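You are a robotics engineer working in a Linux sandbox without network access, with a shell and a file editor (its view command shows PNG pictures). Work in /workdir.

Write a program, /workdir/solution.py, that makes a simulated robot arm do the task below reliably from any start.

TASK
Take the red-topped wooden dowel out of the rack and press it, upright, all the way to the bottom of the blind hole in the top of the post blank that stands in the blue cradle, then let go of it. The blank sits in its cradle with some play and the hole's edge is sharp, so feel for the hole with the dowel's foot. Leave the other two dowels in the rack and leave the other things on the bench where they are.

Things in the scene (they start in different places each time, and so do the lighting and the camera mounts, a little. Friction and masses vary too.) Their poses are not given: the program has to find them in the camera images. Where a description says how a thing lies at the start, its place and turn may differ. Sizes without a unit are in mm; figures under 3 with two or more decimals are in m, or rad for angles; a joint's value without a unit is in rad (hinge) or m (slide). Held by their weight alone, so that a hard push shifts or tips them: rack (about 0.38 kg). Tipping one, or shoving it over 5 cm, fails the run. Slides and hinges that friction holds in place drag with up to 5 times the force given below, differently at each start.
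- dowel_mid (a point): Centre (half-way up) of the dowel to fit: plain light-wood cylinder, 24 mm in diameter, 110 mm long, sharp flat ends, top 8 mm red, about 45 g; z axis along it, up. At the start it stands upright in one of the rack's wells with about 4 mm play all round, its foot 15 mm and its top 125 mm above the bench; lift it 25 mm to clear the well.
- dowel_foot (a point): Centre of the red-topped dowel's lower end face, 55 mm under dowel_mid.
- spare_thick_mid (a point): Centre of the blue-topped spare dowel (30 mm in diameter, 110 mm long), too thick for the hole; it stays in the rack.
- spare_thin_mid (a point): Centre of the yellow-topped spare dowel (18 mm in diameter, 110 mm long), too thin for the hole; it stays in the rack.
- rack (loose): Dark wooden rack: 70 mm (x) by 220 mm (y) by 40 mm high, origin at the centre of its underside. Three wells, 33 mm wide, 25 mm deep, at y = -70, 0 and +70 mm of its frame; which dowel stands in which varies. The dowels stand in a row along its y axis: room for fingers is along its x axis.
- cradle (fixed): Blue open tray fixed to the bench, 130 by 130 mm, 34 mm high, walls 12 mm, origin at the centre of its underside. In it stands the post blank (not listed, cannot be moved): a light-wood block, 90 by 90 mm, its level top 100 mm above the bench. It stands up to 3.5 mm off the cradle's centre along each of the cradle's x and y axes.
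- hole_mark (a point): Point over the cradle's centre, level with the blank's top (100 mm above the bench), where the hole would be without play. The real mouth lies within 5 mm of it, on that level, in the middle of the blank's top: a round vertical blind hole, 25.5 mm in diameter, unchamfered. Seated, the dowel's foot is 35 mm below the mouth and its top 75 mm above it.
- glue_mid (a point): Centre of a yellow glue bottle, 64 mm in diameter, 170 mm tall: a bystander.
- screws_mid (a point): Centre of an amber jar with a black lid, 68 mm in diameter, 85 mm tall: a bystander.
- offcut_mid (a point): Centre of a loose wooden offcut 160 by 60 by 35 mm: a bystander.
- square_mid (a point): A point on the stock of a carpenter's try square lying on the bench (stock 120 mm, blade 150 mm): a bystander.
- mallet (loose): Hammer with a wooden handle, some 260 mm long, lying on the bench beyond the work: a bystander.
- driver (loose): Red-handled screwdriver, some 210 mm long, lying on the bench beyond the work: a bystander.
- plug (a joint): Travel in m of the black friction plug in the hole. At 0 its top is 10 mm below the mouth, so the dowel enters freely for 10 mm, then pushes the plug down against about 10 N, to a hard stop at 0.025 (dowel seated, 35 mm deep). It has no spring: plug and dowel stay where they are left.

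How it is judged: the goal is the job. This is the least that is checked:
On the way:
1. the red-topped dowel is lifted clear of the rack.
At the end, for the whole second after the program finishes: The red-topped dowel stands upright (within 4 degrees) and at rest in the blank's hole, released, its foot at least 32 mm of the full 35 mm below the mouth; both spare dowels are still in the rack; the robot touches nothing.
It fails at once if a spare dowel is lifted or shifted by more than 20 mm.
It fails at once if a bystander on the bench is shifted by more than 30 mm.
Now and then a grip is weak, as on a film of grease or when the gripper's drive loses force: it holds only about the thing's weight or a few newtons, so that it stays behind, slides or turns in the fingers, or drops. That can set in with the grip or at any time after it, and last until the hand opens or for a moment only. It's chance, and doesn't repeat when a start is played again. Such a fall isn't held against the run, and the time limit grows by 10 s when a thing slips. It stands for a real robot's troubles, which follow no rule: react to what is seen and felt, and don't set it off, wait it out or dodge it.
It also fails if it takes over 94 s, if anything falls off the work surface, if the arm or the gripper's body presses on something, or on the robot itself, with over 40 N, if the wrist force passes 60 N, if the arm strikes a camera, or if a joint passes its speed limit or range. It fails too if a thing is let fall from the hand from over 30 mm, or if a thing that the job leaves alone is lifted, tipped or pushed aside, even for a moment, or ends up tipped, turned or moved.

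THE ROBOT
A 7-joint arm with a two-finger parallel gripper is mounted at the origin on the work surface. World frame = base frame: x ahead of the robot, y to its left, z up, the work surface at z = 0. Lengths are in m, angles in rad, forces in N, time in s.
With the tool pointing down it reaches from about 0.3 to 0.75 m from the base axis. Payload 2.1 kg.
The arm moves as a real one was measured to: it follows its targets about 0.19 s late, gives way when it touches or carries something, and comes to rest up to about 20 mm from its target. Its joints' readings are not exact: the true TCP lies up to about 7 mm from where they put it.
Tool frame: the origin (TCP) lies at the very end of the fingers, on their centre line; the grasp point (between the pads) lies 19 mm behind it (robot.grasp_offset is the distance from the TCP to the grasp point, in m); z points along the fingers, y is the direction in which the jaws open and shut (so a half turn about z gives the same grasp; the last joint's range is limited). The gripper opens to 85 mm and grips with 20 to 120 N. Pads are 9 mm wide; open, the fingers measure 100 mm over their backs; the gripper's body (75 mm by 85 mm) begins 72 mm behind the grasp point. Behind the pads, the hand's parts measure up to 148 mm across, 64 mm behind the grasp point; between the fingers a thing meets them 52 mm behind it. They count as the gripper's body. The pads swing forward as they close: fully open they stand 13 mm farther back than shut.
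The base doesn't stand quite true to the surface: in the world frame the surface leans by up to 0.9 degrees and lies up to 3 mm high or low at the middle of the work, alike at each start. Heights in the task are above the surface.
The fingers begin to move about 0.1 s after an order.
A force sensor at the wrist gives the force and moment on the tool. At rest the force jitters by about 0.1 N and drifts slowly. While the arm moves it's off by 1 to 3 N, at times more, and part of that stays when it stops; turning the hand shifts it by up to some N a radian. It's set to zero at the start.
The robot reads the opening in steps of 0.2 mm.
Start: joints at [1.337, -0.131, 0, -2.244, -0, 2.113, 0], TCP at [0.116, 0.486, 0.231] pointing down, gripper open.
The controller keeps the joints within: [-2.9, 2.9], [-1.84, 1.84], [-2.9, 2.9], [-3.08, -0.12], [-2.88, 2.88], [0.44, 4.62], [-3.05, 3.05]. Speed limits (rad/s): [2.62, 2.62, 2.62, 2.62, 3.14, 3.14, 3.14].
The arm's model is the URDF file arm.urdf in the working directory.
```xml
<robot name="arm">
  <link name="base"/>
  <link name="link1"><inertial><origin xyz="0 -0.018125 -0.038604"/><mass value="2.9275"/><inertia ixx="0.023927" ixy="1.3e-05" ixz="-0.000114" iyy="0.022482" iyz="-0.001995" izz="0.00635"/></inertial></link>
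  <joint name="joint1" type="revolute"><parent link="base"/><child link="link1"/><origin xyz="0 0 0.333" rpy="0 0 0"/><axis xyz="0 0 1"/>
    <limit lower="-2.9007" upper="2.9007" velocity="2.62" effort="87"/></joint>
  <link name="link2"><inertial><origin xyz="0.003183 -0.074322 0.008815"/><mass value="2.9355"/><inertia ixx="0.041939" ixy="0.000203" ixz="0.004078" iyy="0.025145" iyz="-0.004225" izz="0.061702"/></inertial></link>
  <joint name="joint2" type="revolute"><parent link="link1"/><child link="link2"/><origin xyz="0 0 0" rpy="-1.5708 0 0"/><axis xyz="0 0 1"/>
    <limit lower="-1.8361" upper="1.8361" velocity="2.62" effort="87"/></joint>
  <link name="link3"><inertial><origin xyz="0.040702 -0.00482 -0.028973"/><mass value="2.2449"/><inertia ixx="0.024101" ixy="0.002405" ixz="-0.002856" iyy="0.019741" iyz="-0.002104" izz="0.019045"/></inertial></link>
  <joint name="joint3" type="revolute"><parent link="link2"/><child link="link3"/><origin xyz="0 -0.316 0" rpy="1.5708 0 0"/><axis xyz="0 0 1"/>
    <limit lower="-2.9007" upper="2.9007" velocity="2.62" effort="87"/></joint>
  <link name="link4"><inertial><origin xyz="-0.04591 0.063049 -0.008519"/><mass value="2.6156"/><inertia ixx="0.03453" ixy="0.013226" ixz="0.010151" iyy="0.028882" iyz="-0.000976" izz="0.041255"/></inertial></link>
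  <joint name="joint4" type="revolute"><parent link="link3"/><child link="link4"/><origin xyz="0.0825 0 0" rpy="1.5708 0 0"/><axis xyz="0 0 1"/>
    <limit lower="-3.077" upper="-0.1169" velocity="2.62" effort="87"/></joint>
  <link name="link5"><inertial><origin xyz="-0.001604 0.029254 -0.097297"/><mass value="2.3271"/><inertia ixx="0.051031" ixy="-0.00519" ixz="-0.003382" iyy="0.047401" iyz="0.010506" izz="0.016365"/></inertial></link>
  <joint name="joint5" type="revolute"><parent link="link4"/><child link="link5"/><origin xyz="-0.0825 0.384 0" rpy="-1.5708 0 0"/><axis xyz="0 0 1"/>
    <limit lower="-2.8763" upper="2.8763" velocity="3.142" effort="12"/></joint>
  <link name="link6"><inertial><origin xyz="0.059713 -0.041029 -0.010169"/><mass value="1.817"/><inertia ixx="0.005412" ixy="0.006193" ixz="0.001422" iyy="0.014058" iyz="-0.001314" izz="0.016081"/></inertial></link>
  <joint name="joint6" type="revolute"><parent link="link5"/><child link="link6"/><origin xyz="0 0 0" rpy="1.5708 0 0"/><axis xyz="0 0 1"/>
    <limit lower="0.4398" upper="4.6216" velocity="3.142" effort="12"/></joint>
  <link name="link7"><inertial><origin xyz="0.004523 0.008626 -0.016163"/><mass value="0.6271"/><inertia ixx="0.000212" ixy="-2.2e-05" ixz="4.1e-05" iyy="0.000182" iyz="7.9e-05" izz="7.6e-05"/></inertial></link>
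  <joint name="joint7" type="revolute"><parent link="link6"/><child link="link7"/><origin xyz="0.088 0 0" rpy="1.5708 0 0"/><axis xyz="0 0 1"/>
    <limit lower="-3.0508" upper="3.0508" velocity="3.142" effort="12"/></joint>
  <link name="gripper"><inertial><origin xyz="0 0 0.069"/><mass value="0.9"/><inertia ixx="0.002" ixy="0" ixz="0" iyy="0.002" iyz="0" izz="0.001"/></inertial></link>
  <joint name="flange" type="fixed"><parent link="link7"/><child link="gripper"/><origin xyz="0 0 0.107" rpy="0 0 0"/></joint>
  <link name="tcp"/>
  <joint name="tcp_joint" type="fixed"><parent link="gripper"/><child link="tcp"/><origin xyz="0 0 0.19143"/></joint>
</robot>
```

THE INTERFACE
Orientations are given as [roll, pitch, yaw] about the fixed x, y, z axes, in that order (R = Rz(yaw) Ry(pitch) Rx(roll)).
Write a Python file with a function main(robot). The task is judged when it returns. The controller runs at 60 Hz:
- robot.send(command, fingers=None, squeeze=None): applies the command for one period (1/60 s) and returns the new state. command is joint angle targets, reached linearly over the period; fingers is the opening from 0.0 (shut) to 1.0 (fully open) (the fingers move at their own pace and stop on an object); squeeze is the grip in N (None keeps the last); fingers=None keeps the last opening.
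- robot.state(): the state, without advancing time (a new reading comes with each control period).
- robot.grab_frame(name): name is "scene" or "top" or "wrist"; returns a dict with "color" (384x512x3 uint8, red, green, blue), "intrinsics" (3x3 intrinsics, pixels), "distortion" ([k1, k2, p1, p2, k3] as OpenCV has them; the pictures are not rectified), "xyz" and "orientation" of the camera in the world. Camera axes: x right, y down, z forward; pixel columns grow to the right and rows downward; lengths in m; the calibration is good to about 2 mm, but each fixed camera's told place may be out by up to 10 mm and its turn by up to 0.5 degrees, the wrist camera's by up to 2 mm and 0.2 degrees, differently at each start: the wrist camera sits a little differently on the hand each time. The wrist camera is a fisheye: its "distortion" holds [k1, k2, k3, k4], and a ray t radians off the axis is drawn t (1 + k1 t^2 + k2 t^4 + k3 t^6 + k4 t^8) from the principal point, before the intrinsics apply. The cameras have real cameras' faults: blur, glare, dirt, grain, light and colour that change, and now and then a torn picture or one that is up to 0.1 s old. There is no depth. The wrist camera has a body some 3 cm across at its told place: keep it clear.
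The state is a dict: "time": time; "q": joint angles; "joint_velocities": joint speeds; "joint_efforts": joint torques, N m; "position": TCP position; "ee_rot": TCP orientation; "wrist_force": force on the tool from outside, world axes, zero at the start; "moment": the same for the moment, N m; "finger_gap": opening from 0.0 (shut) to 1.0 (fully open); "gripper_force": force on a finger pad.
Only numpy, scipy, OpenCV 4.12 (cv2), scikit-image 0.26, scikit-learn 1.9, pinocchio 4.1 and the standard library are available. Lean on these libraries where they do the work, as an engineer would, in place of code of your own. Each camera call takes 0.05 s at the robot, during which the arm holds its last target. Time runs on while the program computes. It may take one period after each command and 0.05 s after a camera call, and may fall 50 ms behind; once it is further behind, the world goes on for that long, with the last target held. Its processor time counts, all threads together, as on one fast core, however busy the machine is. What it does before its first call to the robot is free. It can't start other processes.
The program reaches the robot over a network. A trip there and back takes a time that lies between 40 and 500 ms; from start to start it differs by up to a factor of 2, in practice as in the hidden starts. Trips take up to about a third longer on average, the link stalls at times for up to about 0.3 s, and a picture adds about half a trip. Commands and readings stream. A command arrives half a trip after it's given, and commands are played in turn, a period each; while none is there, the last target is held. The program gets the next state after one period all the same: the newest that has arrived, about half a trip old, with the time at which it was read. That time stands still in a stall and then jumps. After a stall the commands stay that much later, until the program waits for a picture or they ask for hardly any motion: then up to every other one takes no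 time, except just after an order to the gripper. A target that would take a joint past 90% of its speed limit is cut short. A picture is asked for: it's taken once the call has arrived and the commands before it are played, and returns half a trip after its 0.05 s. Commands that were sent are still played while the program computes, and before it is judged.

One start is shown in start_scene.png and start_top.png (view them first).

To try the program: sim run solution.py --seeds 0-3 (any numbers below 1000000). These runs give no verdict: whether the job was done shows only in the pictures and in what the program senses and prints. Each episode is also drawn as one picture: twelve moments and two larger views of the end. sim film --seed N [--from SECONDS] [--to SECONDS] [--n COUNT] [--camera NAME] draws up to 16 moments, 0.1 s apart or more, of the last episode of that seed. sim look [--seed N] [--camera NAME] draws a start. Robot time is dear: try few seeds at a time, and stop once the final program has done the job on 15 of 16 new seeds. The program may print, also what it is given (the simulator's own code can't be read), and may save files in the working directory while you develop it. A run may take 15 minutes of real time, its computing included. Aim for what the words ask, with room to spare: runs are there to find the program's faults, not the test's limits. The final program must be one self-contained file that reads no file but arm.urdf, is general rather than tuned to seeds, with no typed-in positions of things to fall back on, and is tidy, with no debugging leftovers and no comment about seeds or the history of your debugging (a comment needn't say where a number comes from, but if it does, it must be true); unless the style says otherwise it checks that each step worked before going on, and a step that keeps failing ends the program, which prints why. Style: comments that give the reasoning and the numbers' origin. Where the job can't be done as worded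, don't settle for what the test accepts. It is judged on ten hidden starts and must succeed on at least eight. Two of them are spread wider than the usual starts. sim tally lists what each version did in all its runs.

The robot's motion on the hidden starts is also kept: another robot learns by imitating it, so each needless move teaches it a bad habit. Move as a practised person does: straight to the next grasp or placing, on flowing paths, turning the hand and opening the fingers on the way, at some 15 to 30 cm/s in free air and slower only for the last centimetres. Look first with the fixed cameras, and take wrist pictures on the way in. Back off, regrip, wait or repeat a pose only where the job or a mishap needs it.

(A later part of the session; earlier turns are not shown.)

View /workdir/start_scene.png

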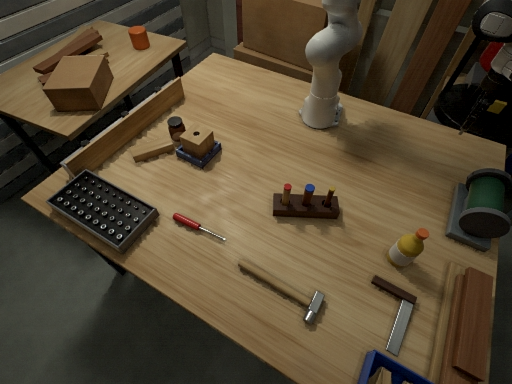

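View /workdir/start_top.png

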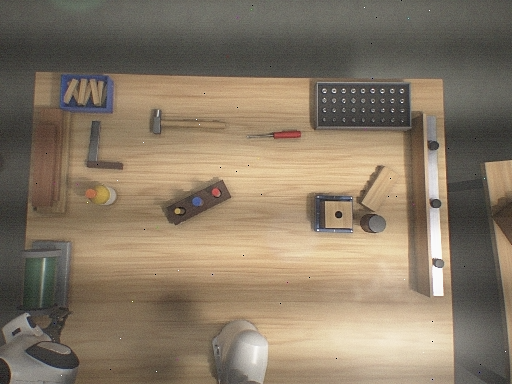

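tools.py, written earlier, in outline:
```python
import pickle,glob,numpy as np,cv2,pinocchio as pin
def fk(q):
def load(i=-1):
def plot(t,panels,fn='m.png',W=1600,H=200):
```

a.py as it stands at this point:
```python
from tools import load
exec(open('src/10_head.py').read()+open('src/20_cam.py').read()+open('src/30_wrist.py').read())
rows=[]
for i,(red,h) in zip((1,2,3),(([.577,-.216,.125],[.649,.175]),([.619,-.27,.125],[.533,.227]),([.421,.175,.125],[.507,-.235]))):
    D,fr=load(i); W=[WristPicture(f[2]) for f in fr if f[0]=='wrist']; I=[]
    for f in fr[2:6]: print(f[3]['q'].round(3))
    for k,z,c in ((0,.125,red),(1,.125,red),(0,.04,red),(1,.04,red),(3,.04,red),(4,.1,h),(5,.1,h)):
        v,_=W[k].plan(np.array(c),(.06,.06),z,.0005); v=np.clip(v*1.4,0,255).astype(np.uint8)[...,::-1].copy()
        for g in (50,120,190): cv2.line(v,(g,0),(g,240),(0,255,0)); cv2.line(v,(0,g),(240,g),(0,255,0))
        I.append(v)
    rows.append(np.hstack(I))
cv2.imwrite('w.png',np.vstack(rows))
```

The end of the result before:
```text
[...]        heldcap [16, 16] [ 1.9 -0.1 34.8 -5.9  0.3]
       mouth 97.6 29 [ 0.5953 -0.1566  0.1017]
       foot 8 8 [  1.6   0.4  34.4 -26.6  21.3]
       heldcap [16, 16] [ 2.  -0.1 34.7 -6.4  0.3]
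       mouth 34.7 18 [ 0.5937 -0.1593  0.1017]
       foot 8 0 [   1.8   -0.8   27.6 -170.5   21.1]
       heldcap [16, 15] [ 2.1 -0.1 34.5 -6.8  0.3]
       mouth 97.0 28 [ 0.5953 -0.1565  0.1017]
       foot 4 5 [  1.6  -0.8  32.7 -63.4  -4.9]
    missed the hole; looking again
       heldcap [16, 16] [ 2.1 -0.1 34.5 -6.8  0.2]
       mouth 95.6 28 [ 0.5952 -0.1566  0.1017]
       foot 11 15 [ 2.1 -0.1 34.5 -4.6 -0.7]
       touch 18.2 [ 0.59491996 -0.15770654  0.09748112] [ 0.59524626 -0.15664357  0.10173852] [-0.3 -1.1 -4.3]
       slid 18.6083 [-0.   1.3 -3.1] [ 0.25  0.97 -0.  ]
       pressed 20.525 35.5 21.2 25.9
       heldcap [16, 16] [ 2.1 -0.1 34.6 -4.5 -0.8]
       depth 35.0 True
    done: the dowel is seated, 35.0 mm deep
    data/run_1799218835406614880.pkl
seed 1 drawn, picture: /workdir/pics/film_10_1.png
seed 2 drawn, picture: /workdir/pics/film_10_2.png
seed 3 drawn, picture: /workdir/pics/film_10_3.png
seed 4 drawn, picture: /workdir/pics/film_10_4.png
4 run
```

```bash
cd /workdir; cat > pl.py <<'E'
from tools import *
import sys
P=[]
for a in sys.argv[1:]:
    n,t0,t1=a.split(','); D,fr=load(glob.glob(f'data/run_*{n}.pkl')[0]); m=(D['time']>float(t0))&(D['time']<float(t1))
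    from scipy.spatial.transform import Rotation as Ro
    Rm=Ro.from_euler('xyz',D['ee_rot'][m]).as_matrix(); ft=D['position'][m]+Rm[:,:,2]*.059
    plot(D['time'][m],[(n+' foot z',1e3*ft[:,2]),('xy',1e3*(ft[:,:2]-np.median(ft[:,:2],0)).clip(-.008,.008)),('F',D['wrist_force'][m]),('tilt deg, gap*10',np.c_[np.degrees(Rm[:,:2,2]),10*D['finger_gap'][m]])],fn='t.png',H=140 if len(sys.argv)>2 else 300); P.append(cv2.imread('t.png'))
cv2.imwrite('m.png',np.vstack(P))
E
python3 pl.py 850111,9,14.5 525247,8.5,18 614880,17,22
cat > wp.py <<'E'
from tools import *
import sys
rows=[]
for n in sys.argv[1:]:
    D,fr=load(glob.glob(f'data/run_*{n}.pkl')[0]); I=[cv2.resize(f[2]['color'][130:340,230:350,::-1],None,fx=1.6,fy=1.6) for f in fr if f[0]=='wrist'][1:10]; I+=[I[0]*0]*(9-len(I)); rows.append(np.hstack(I))
cv2.imwrite('w.png',np.vstack(rows))
E
python3 wp.py 850111 198178 525247 614880
```

View /workdir/m.png

View /workdir/w.png

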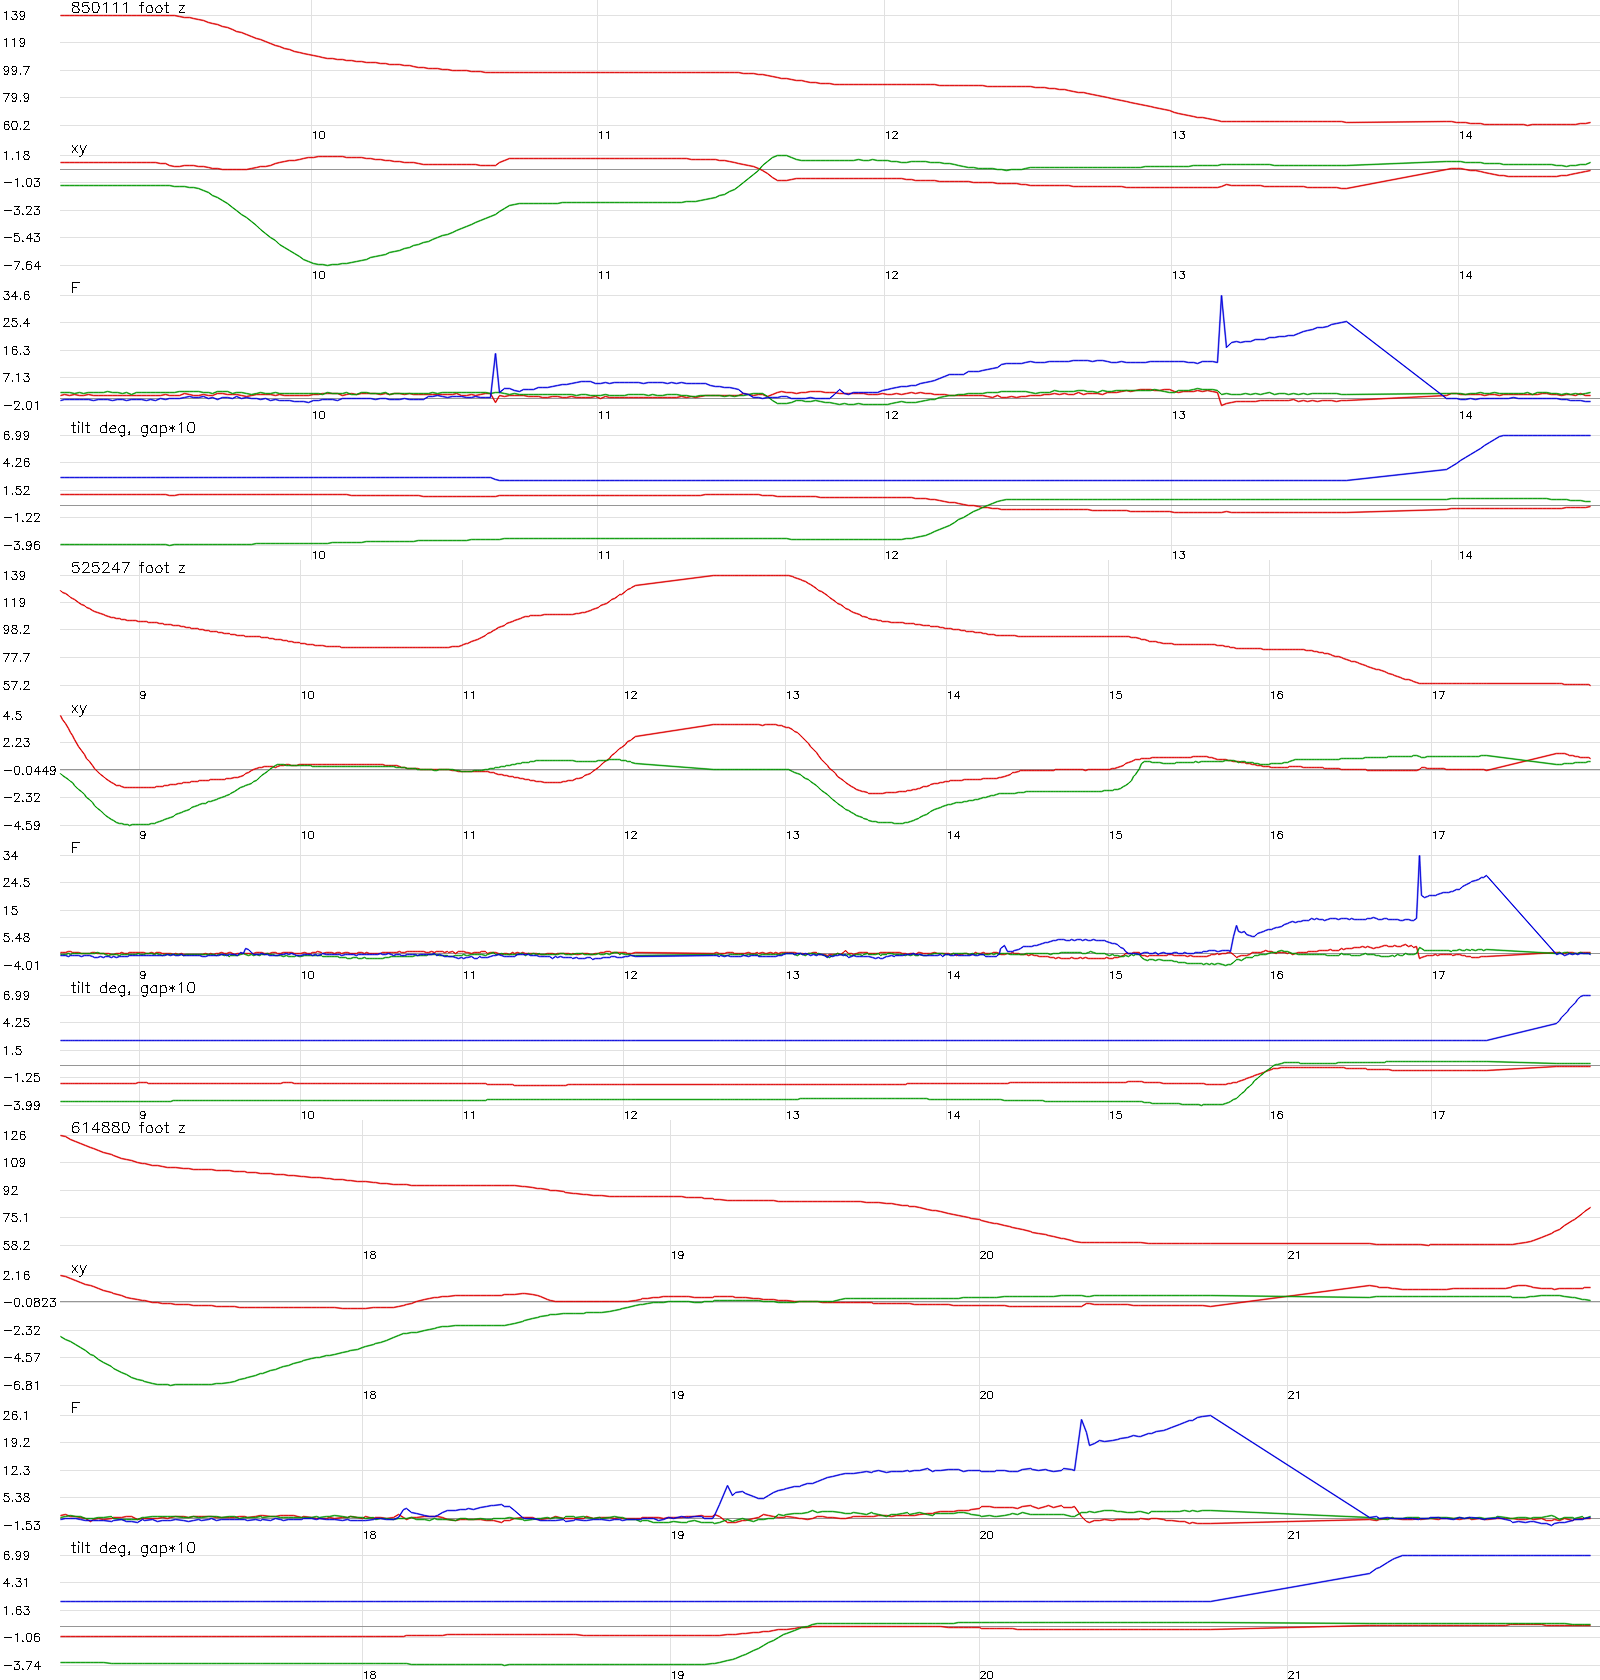

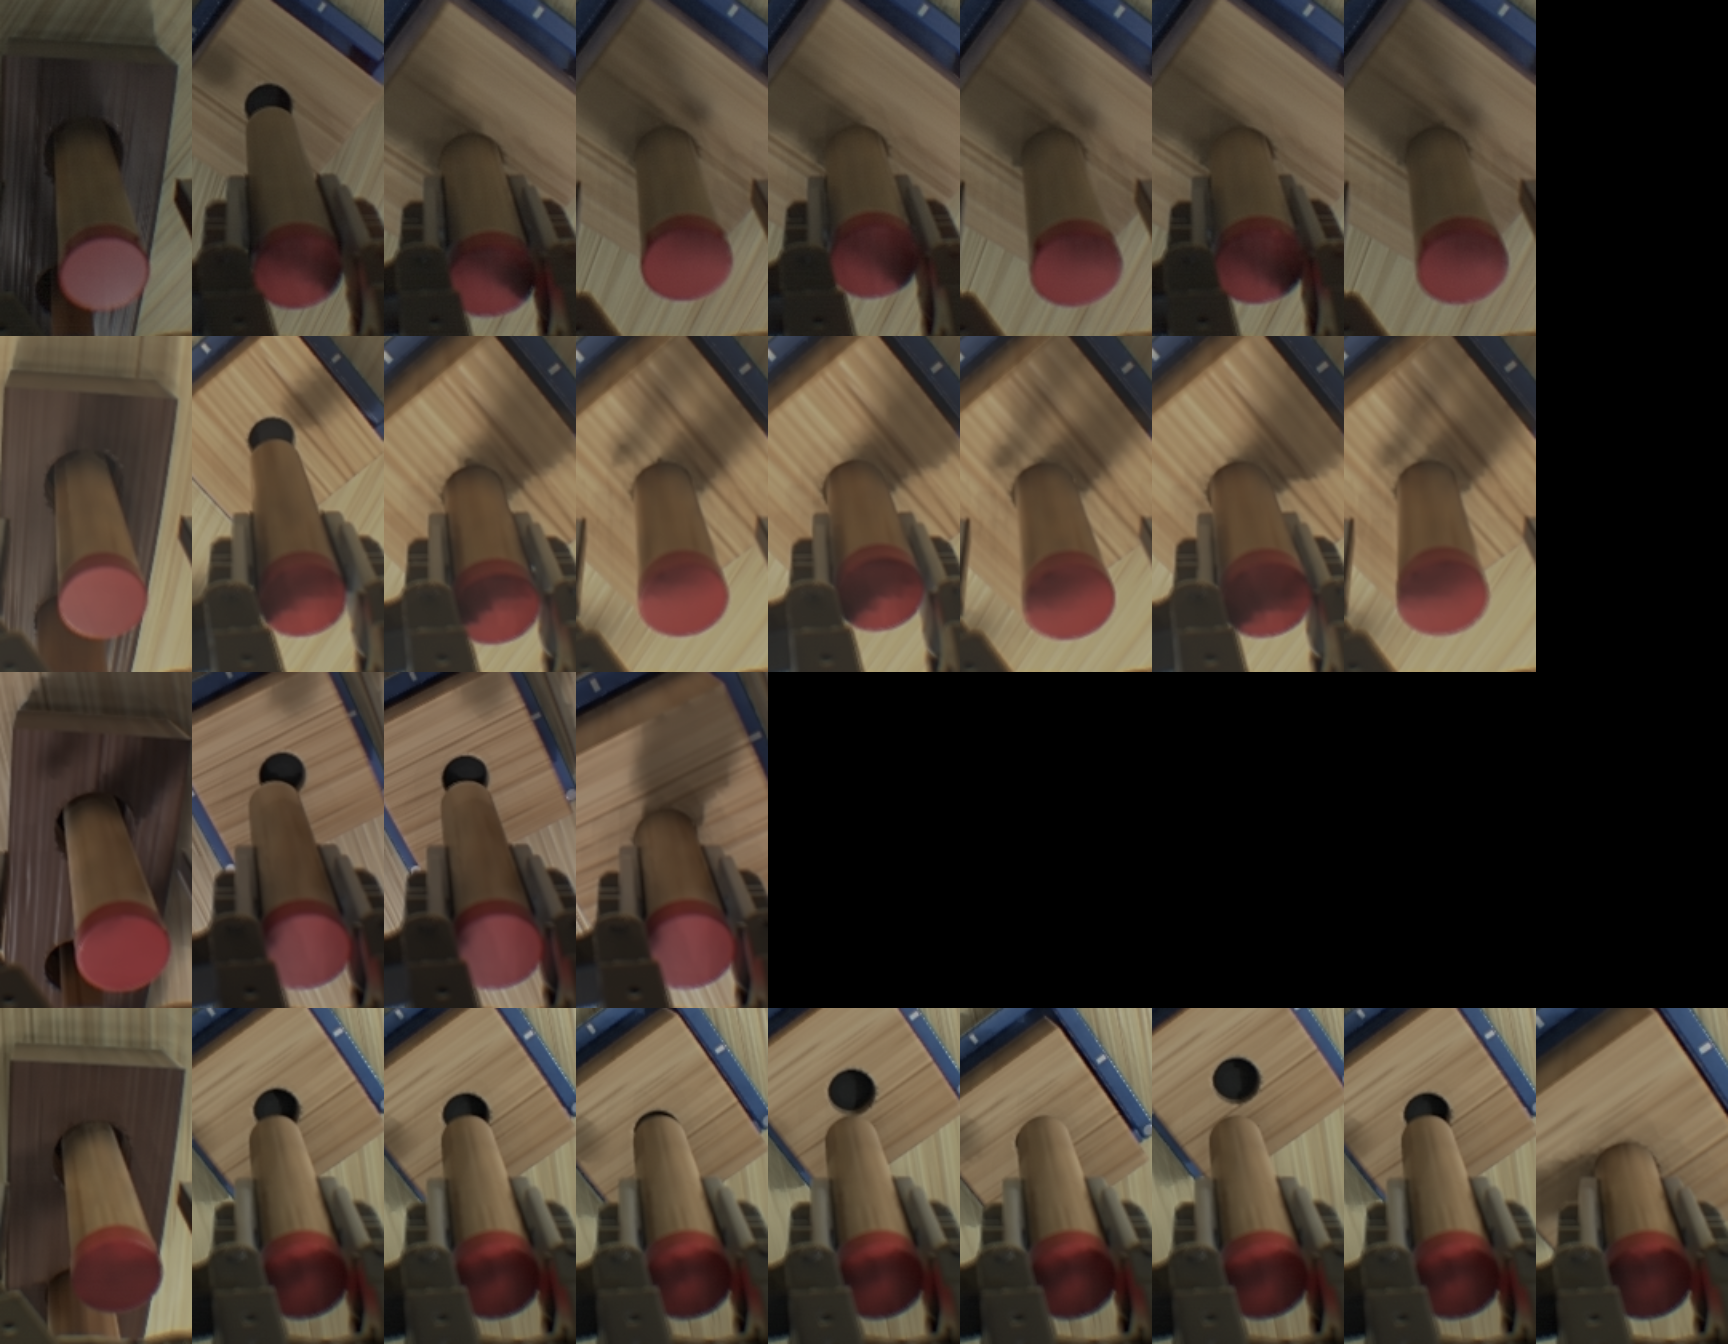

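```bash
cd /workdir; cat > a.py <<'E'
from tools import *
for n in ('850111','198178','525247','614880'):
    D,fr=load(glob.glob(f'data/run_*{n}.pkl')[0]); g=D['finger_gap']; k=np.where((abs(np.diff(g))>1e-4)&(g[1:]<.33)&(g[1:]>.2))[0]+1
    print(n,[(round(float(D['time'][i]),2),round(float(g[i]),3),round(float(D['gripper_force'][i])),round(float(D['position'][i,2]),4)) for i in k][:25], [round(f[3]['time'],2) for f in fr])
D,fr=load(glob.glob(f'data/run_*850111.pkl')[0]); m=(D['time']>10.5)&(D['time']<10.8); print(np.c_[D['time'],D['position']*1e3,D['wrist_force'],D['finger_gap'],D['gripper_force']][m])
E
python3 a.py; python3 pl.py 850111,5,11 198178,5,12
```

View /workdir/m.png

```text
850111 [(6.07, 0.309, 0, 0.0715), (6.08, 0.281, 2, 0.0714), (6.1, 0.26, 68, 0.0716), (6.12, 0.247, 118, 0.0719), (6.35, 0.252, 90, 0.0719), (6.37, 0.263, 49, 0.0718), (6.38, 0.27, 27, 0.0718), (6.4, 0.276, 15, 0.0717), (6.42, 0.278, 9, 0.0717), (10.64, 0.257, 76, 0.1565), (10.66, 0.247, 118, 0.1566), (14.96, 0.322, 0, 0.1264), (14.97, 0.294, 0, 0.1264), (14.99, 0.268, 35, 0.1263), (15.01, 0.252, 101, 0.1266), (15.03, 0.247, 117, 0.127), (17.69, 0.322, 0, 0.1235), (17.71, 0.294, 4, 0.1235), (17.73, 0.268, 35, 0.1235), (17.74, 0.252, 100, 0.1238), (17.76, 0.247, 118, 0.1242), (20.25, 0.309, 0, 0.1236), (20.27, 0.281, 10, 0.1236), (20.28, 0.26, 67, 0.1237), (20.3, 0.247, 118, 0.1242)] [0.23, 3.74, 5.9, 8.98, 13.94, 14.79, 16.68, 17.52, 19.23, 20.07]
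198178 [(6.35, 0.322, 0, 0.0743), (6.37, 0.294, 0, 0.0743), (6.38, 0.268, 35, 0.0743), (6.41, 0.247, 118, 0.0746), (6.62, 0.252, 90, 0.0746), (6.63, 0.257, 63, 0.0746), (6.66, 0.27, 27, 0.0746), (6.67, 0.273, 20, 0.0745), (6.69, 0.278, 9, 0.0745), (11.47, 0.25, 118, 0.1596), (11.49, 0.247, 117, 0.1597), (15.9, 0.322, 0, 0.1272), (15.93, 0.281, 4, 0.1271), (15.93, 0.268, 34, 0.1271), (15.96, 0.247, 118, 0.1275), (15.97, 0.244, 117, 0.1277), (19.26, 0.322, 0, 0.123), (19.27, 0.309, 0, 0.123), (19.28, 0.281, 10, 0.1231), (19.3, 0.26, 64, 0.1233), (19.32, 0.244, 118, 0.1234), (21.61, 0.322, 1, 0.125), (21.62, 0.309, 0, 0.125), (21.63, 0.281, 11, 0.125), (21.65, 0.26, 66, 0.1254)] [0.28, 4.2, 6.2, 9.71, 14.88, 15.75, 18.23, 19.1, 20.58, 21.46]
525247 [(4.74, 0.322, 0, 0.0715), (4.77, 0.281, 2, 0.0715), (4.78, 0.26, 68, 0.0715), (4.8, 0.247, 118, 0.0715)] [0.29, 2.59, 4.61, 7.78, 12.48, 17.76]
614880 [(5.12, 0.322, 0, 0.0718), (5.14, 0.294, 0, 0.0718), (5.16, 0.268, 35, 0.0718), (5.17, 0.252, 101, 0.0719), (5.18, 0.247, 118, 0.0721)] [0.32, 2.66, 4.99, 8.12, 9.07, 10.1, 11.29, 12.62, 14.05, 16.23, 21.2]
[[ 10.5083 649.3733 174.3657 158.3061   1.837    2.1485   0.9152   0.2781   5.1386]
 [ 10.525  649.3692 174.5102 158.0885   1.1777   2.1004   0.829    0.2781   5.1364]
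 [ 10.5417 649.3651 174.6534 157.8745   1.2633   2.0807   0.6002   0.2781   5.1352]
 [ 10.5583 649.3539 174.7944 157.6548   1.3877   2.0568   0.5038   0.2781   5.1344]
 [ 10.575  649.3462 174.9377 157.4492   1.2587   2.1267   0.6743   0.2781   5.1342]
 [ 10.5917 649.3213 175.0839 157.2221   1.4565   2.1316   0.6204   0.2781   5.1335]
 [ 10.6083 649.3034 175.2202 156.9949   1.7192   2.1829   0.5563   0.2781   5.1336]
 [ 10.625  649.2741 175.3659 156.7584   1.7175   1.9163   0.398    0.2781   5.1336]
 [ 10.6417 649.2767 175.5059 156.5432  -1.2758   2.2906  15.256    0.2574  75.9666]
 [ 10.6583 649.4618 175.7523 156.6201   1.154    2.1528   2.2812   0.247  117.5346]
 [ 10.675  649.6402 175.9989 156.7058   0.8773   1.8431   3.455    0.247  117.3415]
 [ 10.6917 649.7281 176.166  156.7422   0.9872   1.5679   3.4874   0.247  117.3044]
 [ 10.7083 649.7307 176.2629 156.7376   1.1362   1.647    2.8345   0.247  117.3358]
 [ 10.725  649.716  176.3183 156.7366   0.9885   1.4272   2.5883   0.247  117.3467]
 [ 10.7417 649.7073 176.3467 156.7304   1.2811   1.5384   3.0595   0.247  117.3466]
 [ 10.7583 649.7097 176.3592 156.7241   0.7828   1.525    2.9949   0.247  117.3488]
 [ 10.775  649.7097 176.3522 156.7064   0.9485   1.437    3.165    0.247  117.3519]
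 [ 10.7917 649.71   176.3565 156.6914   0.93     1.4131   3.7794   0.247  117.3558]]
```

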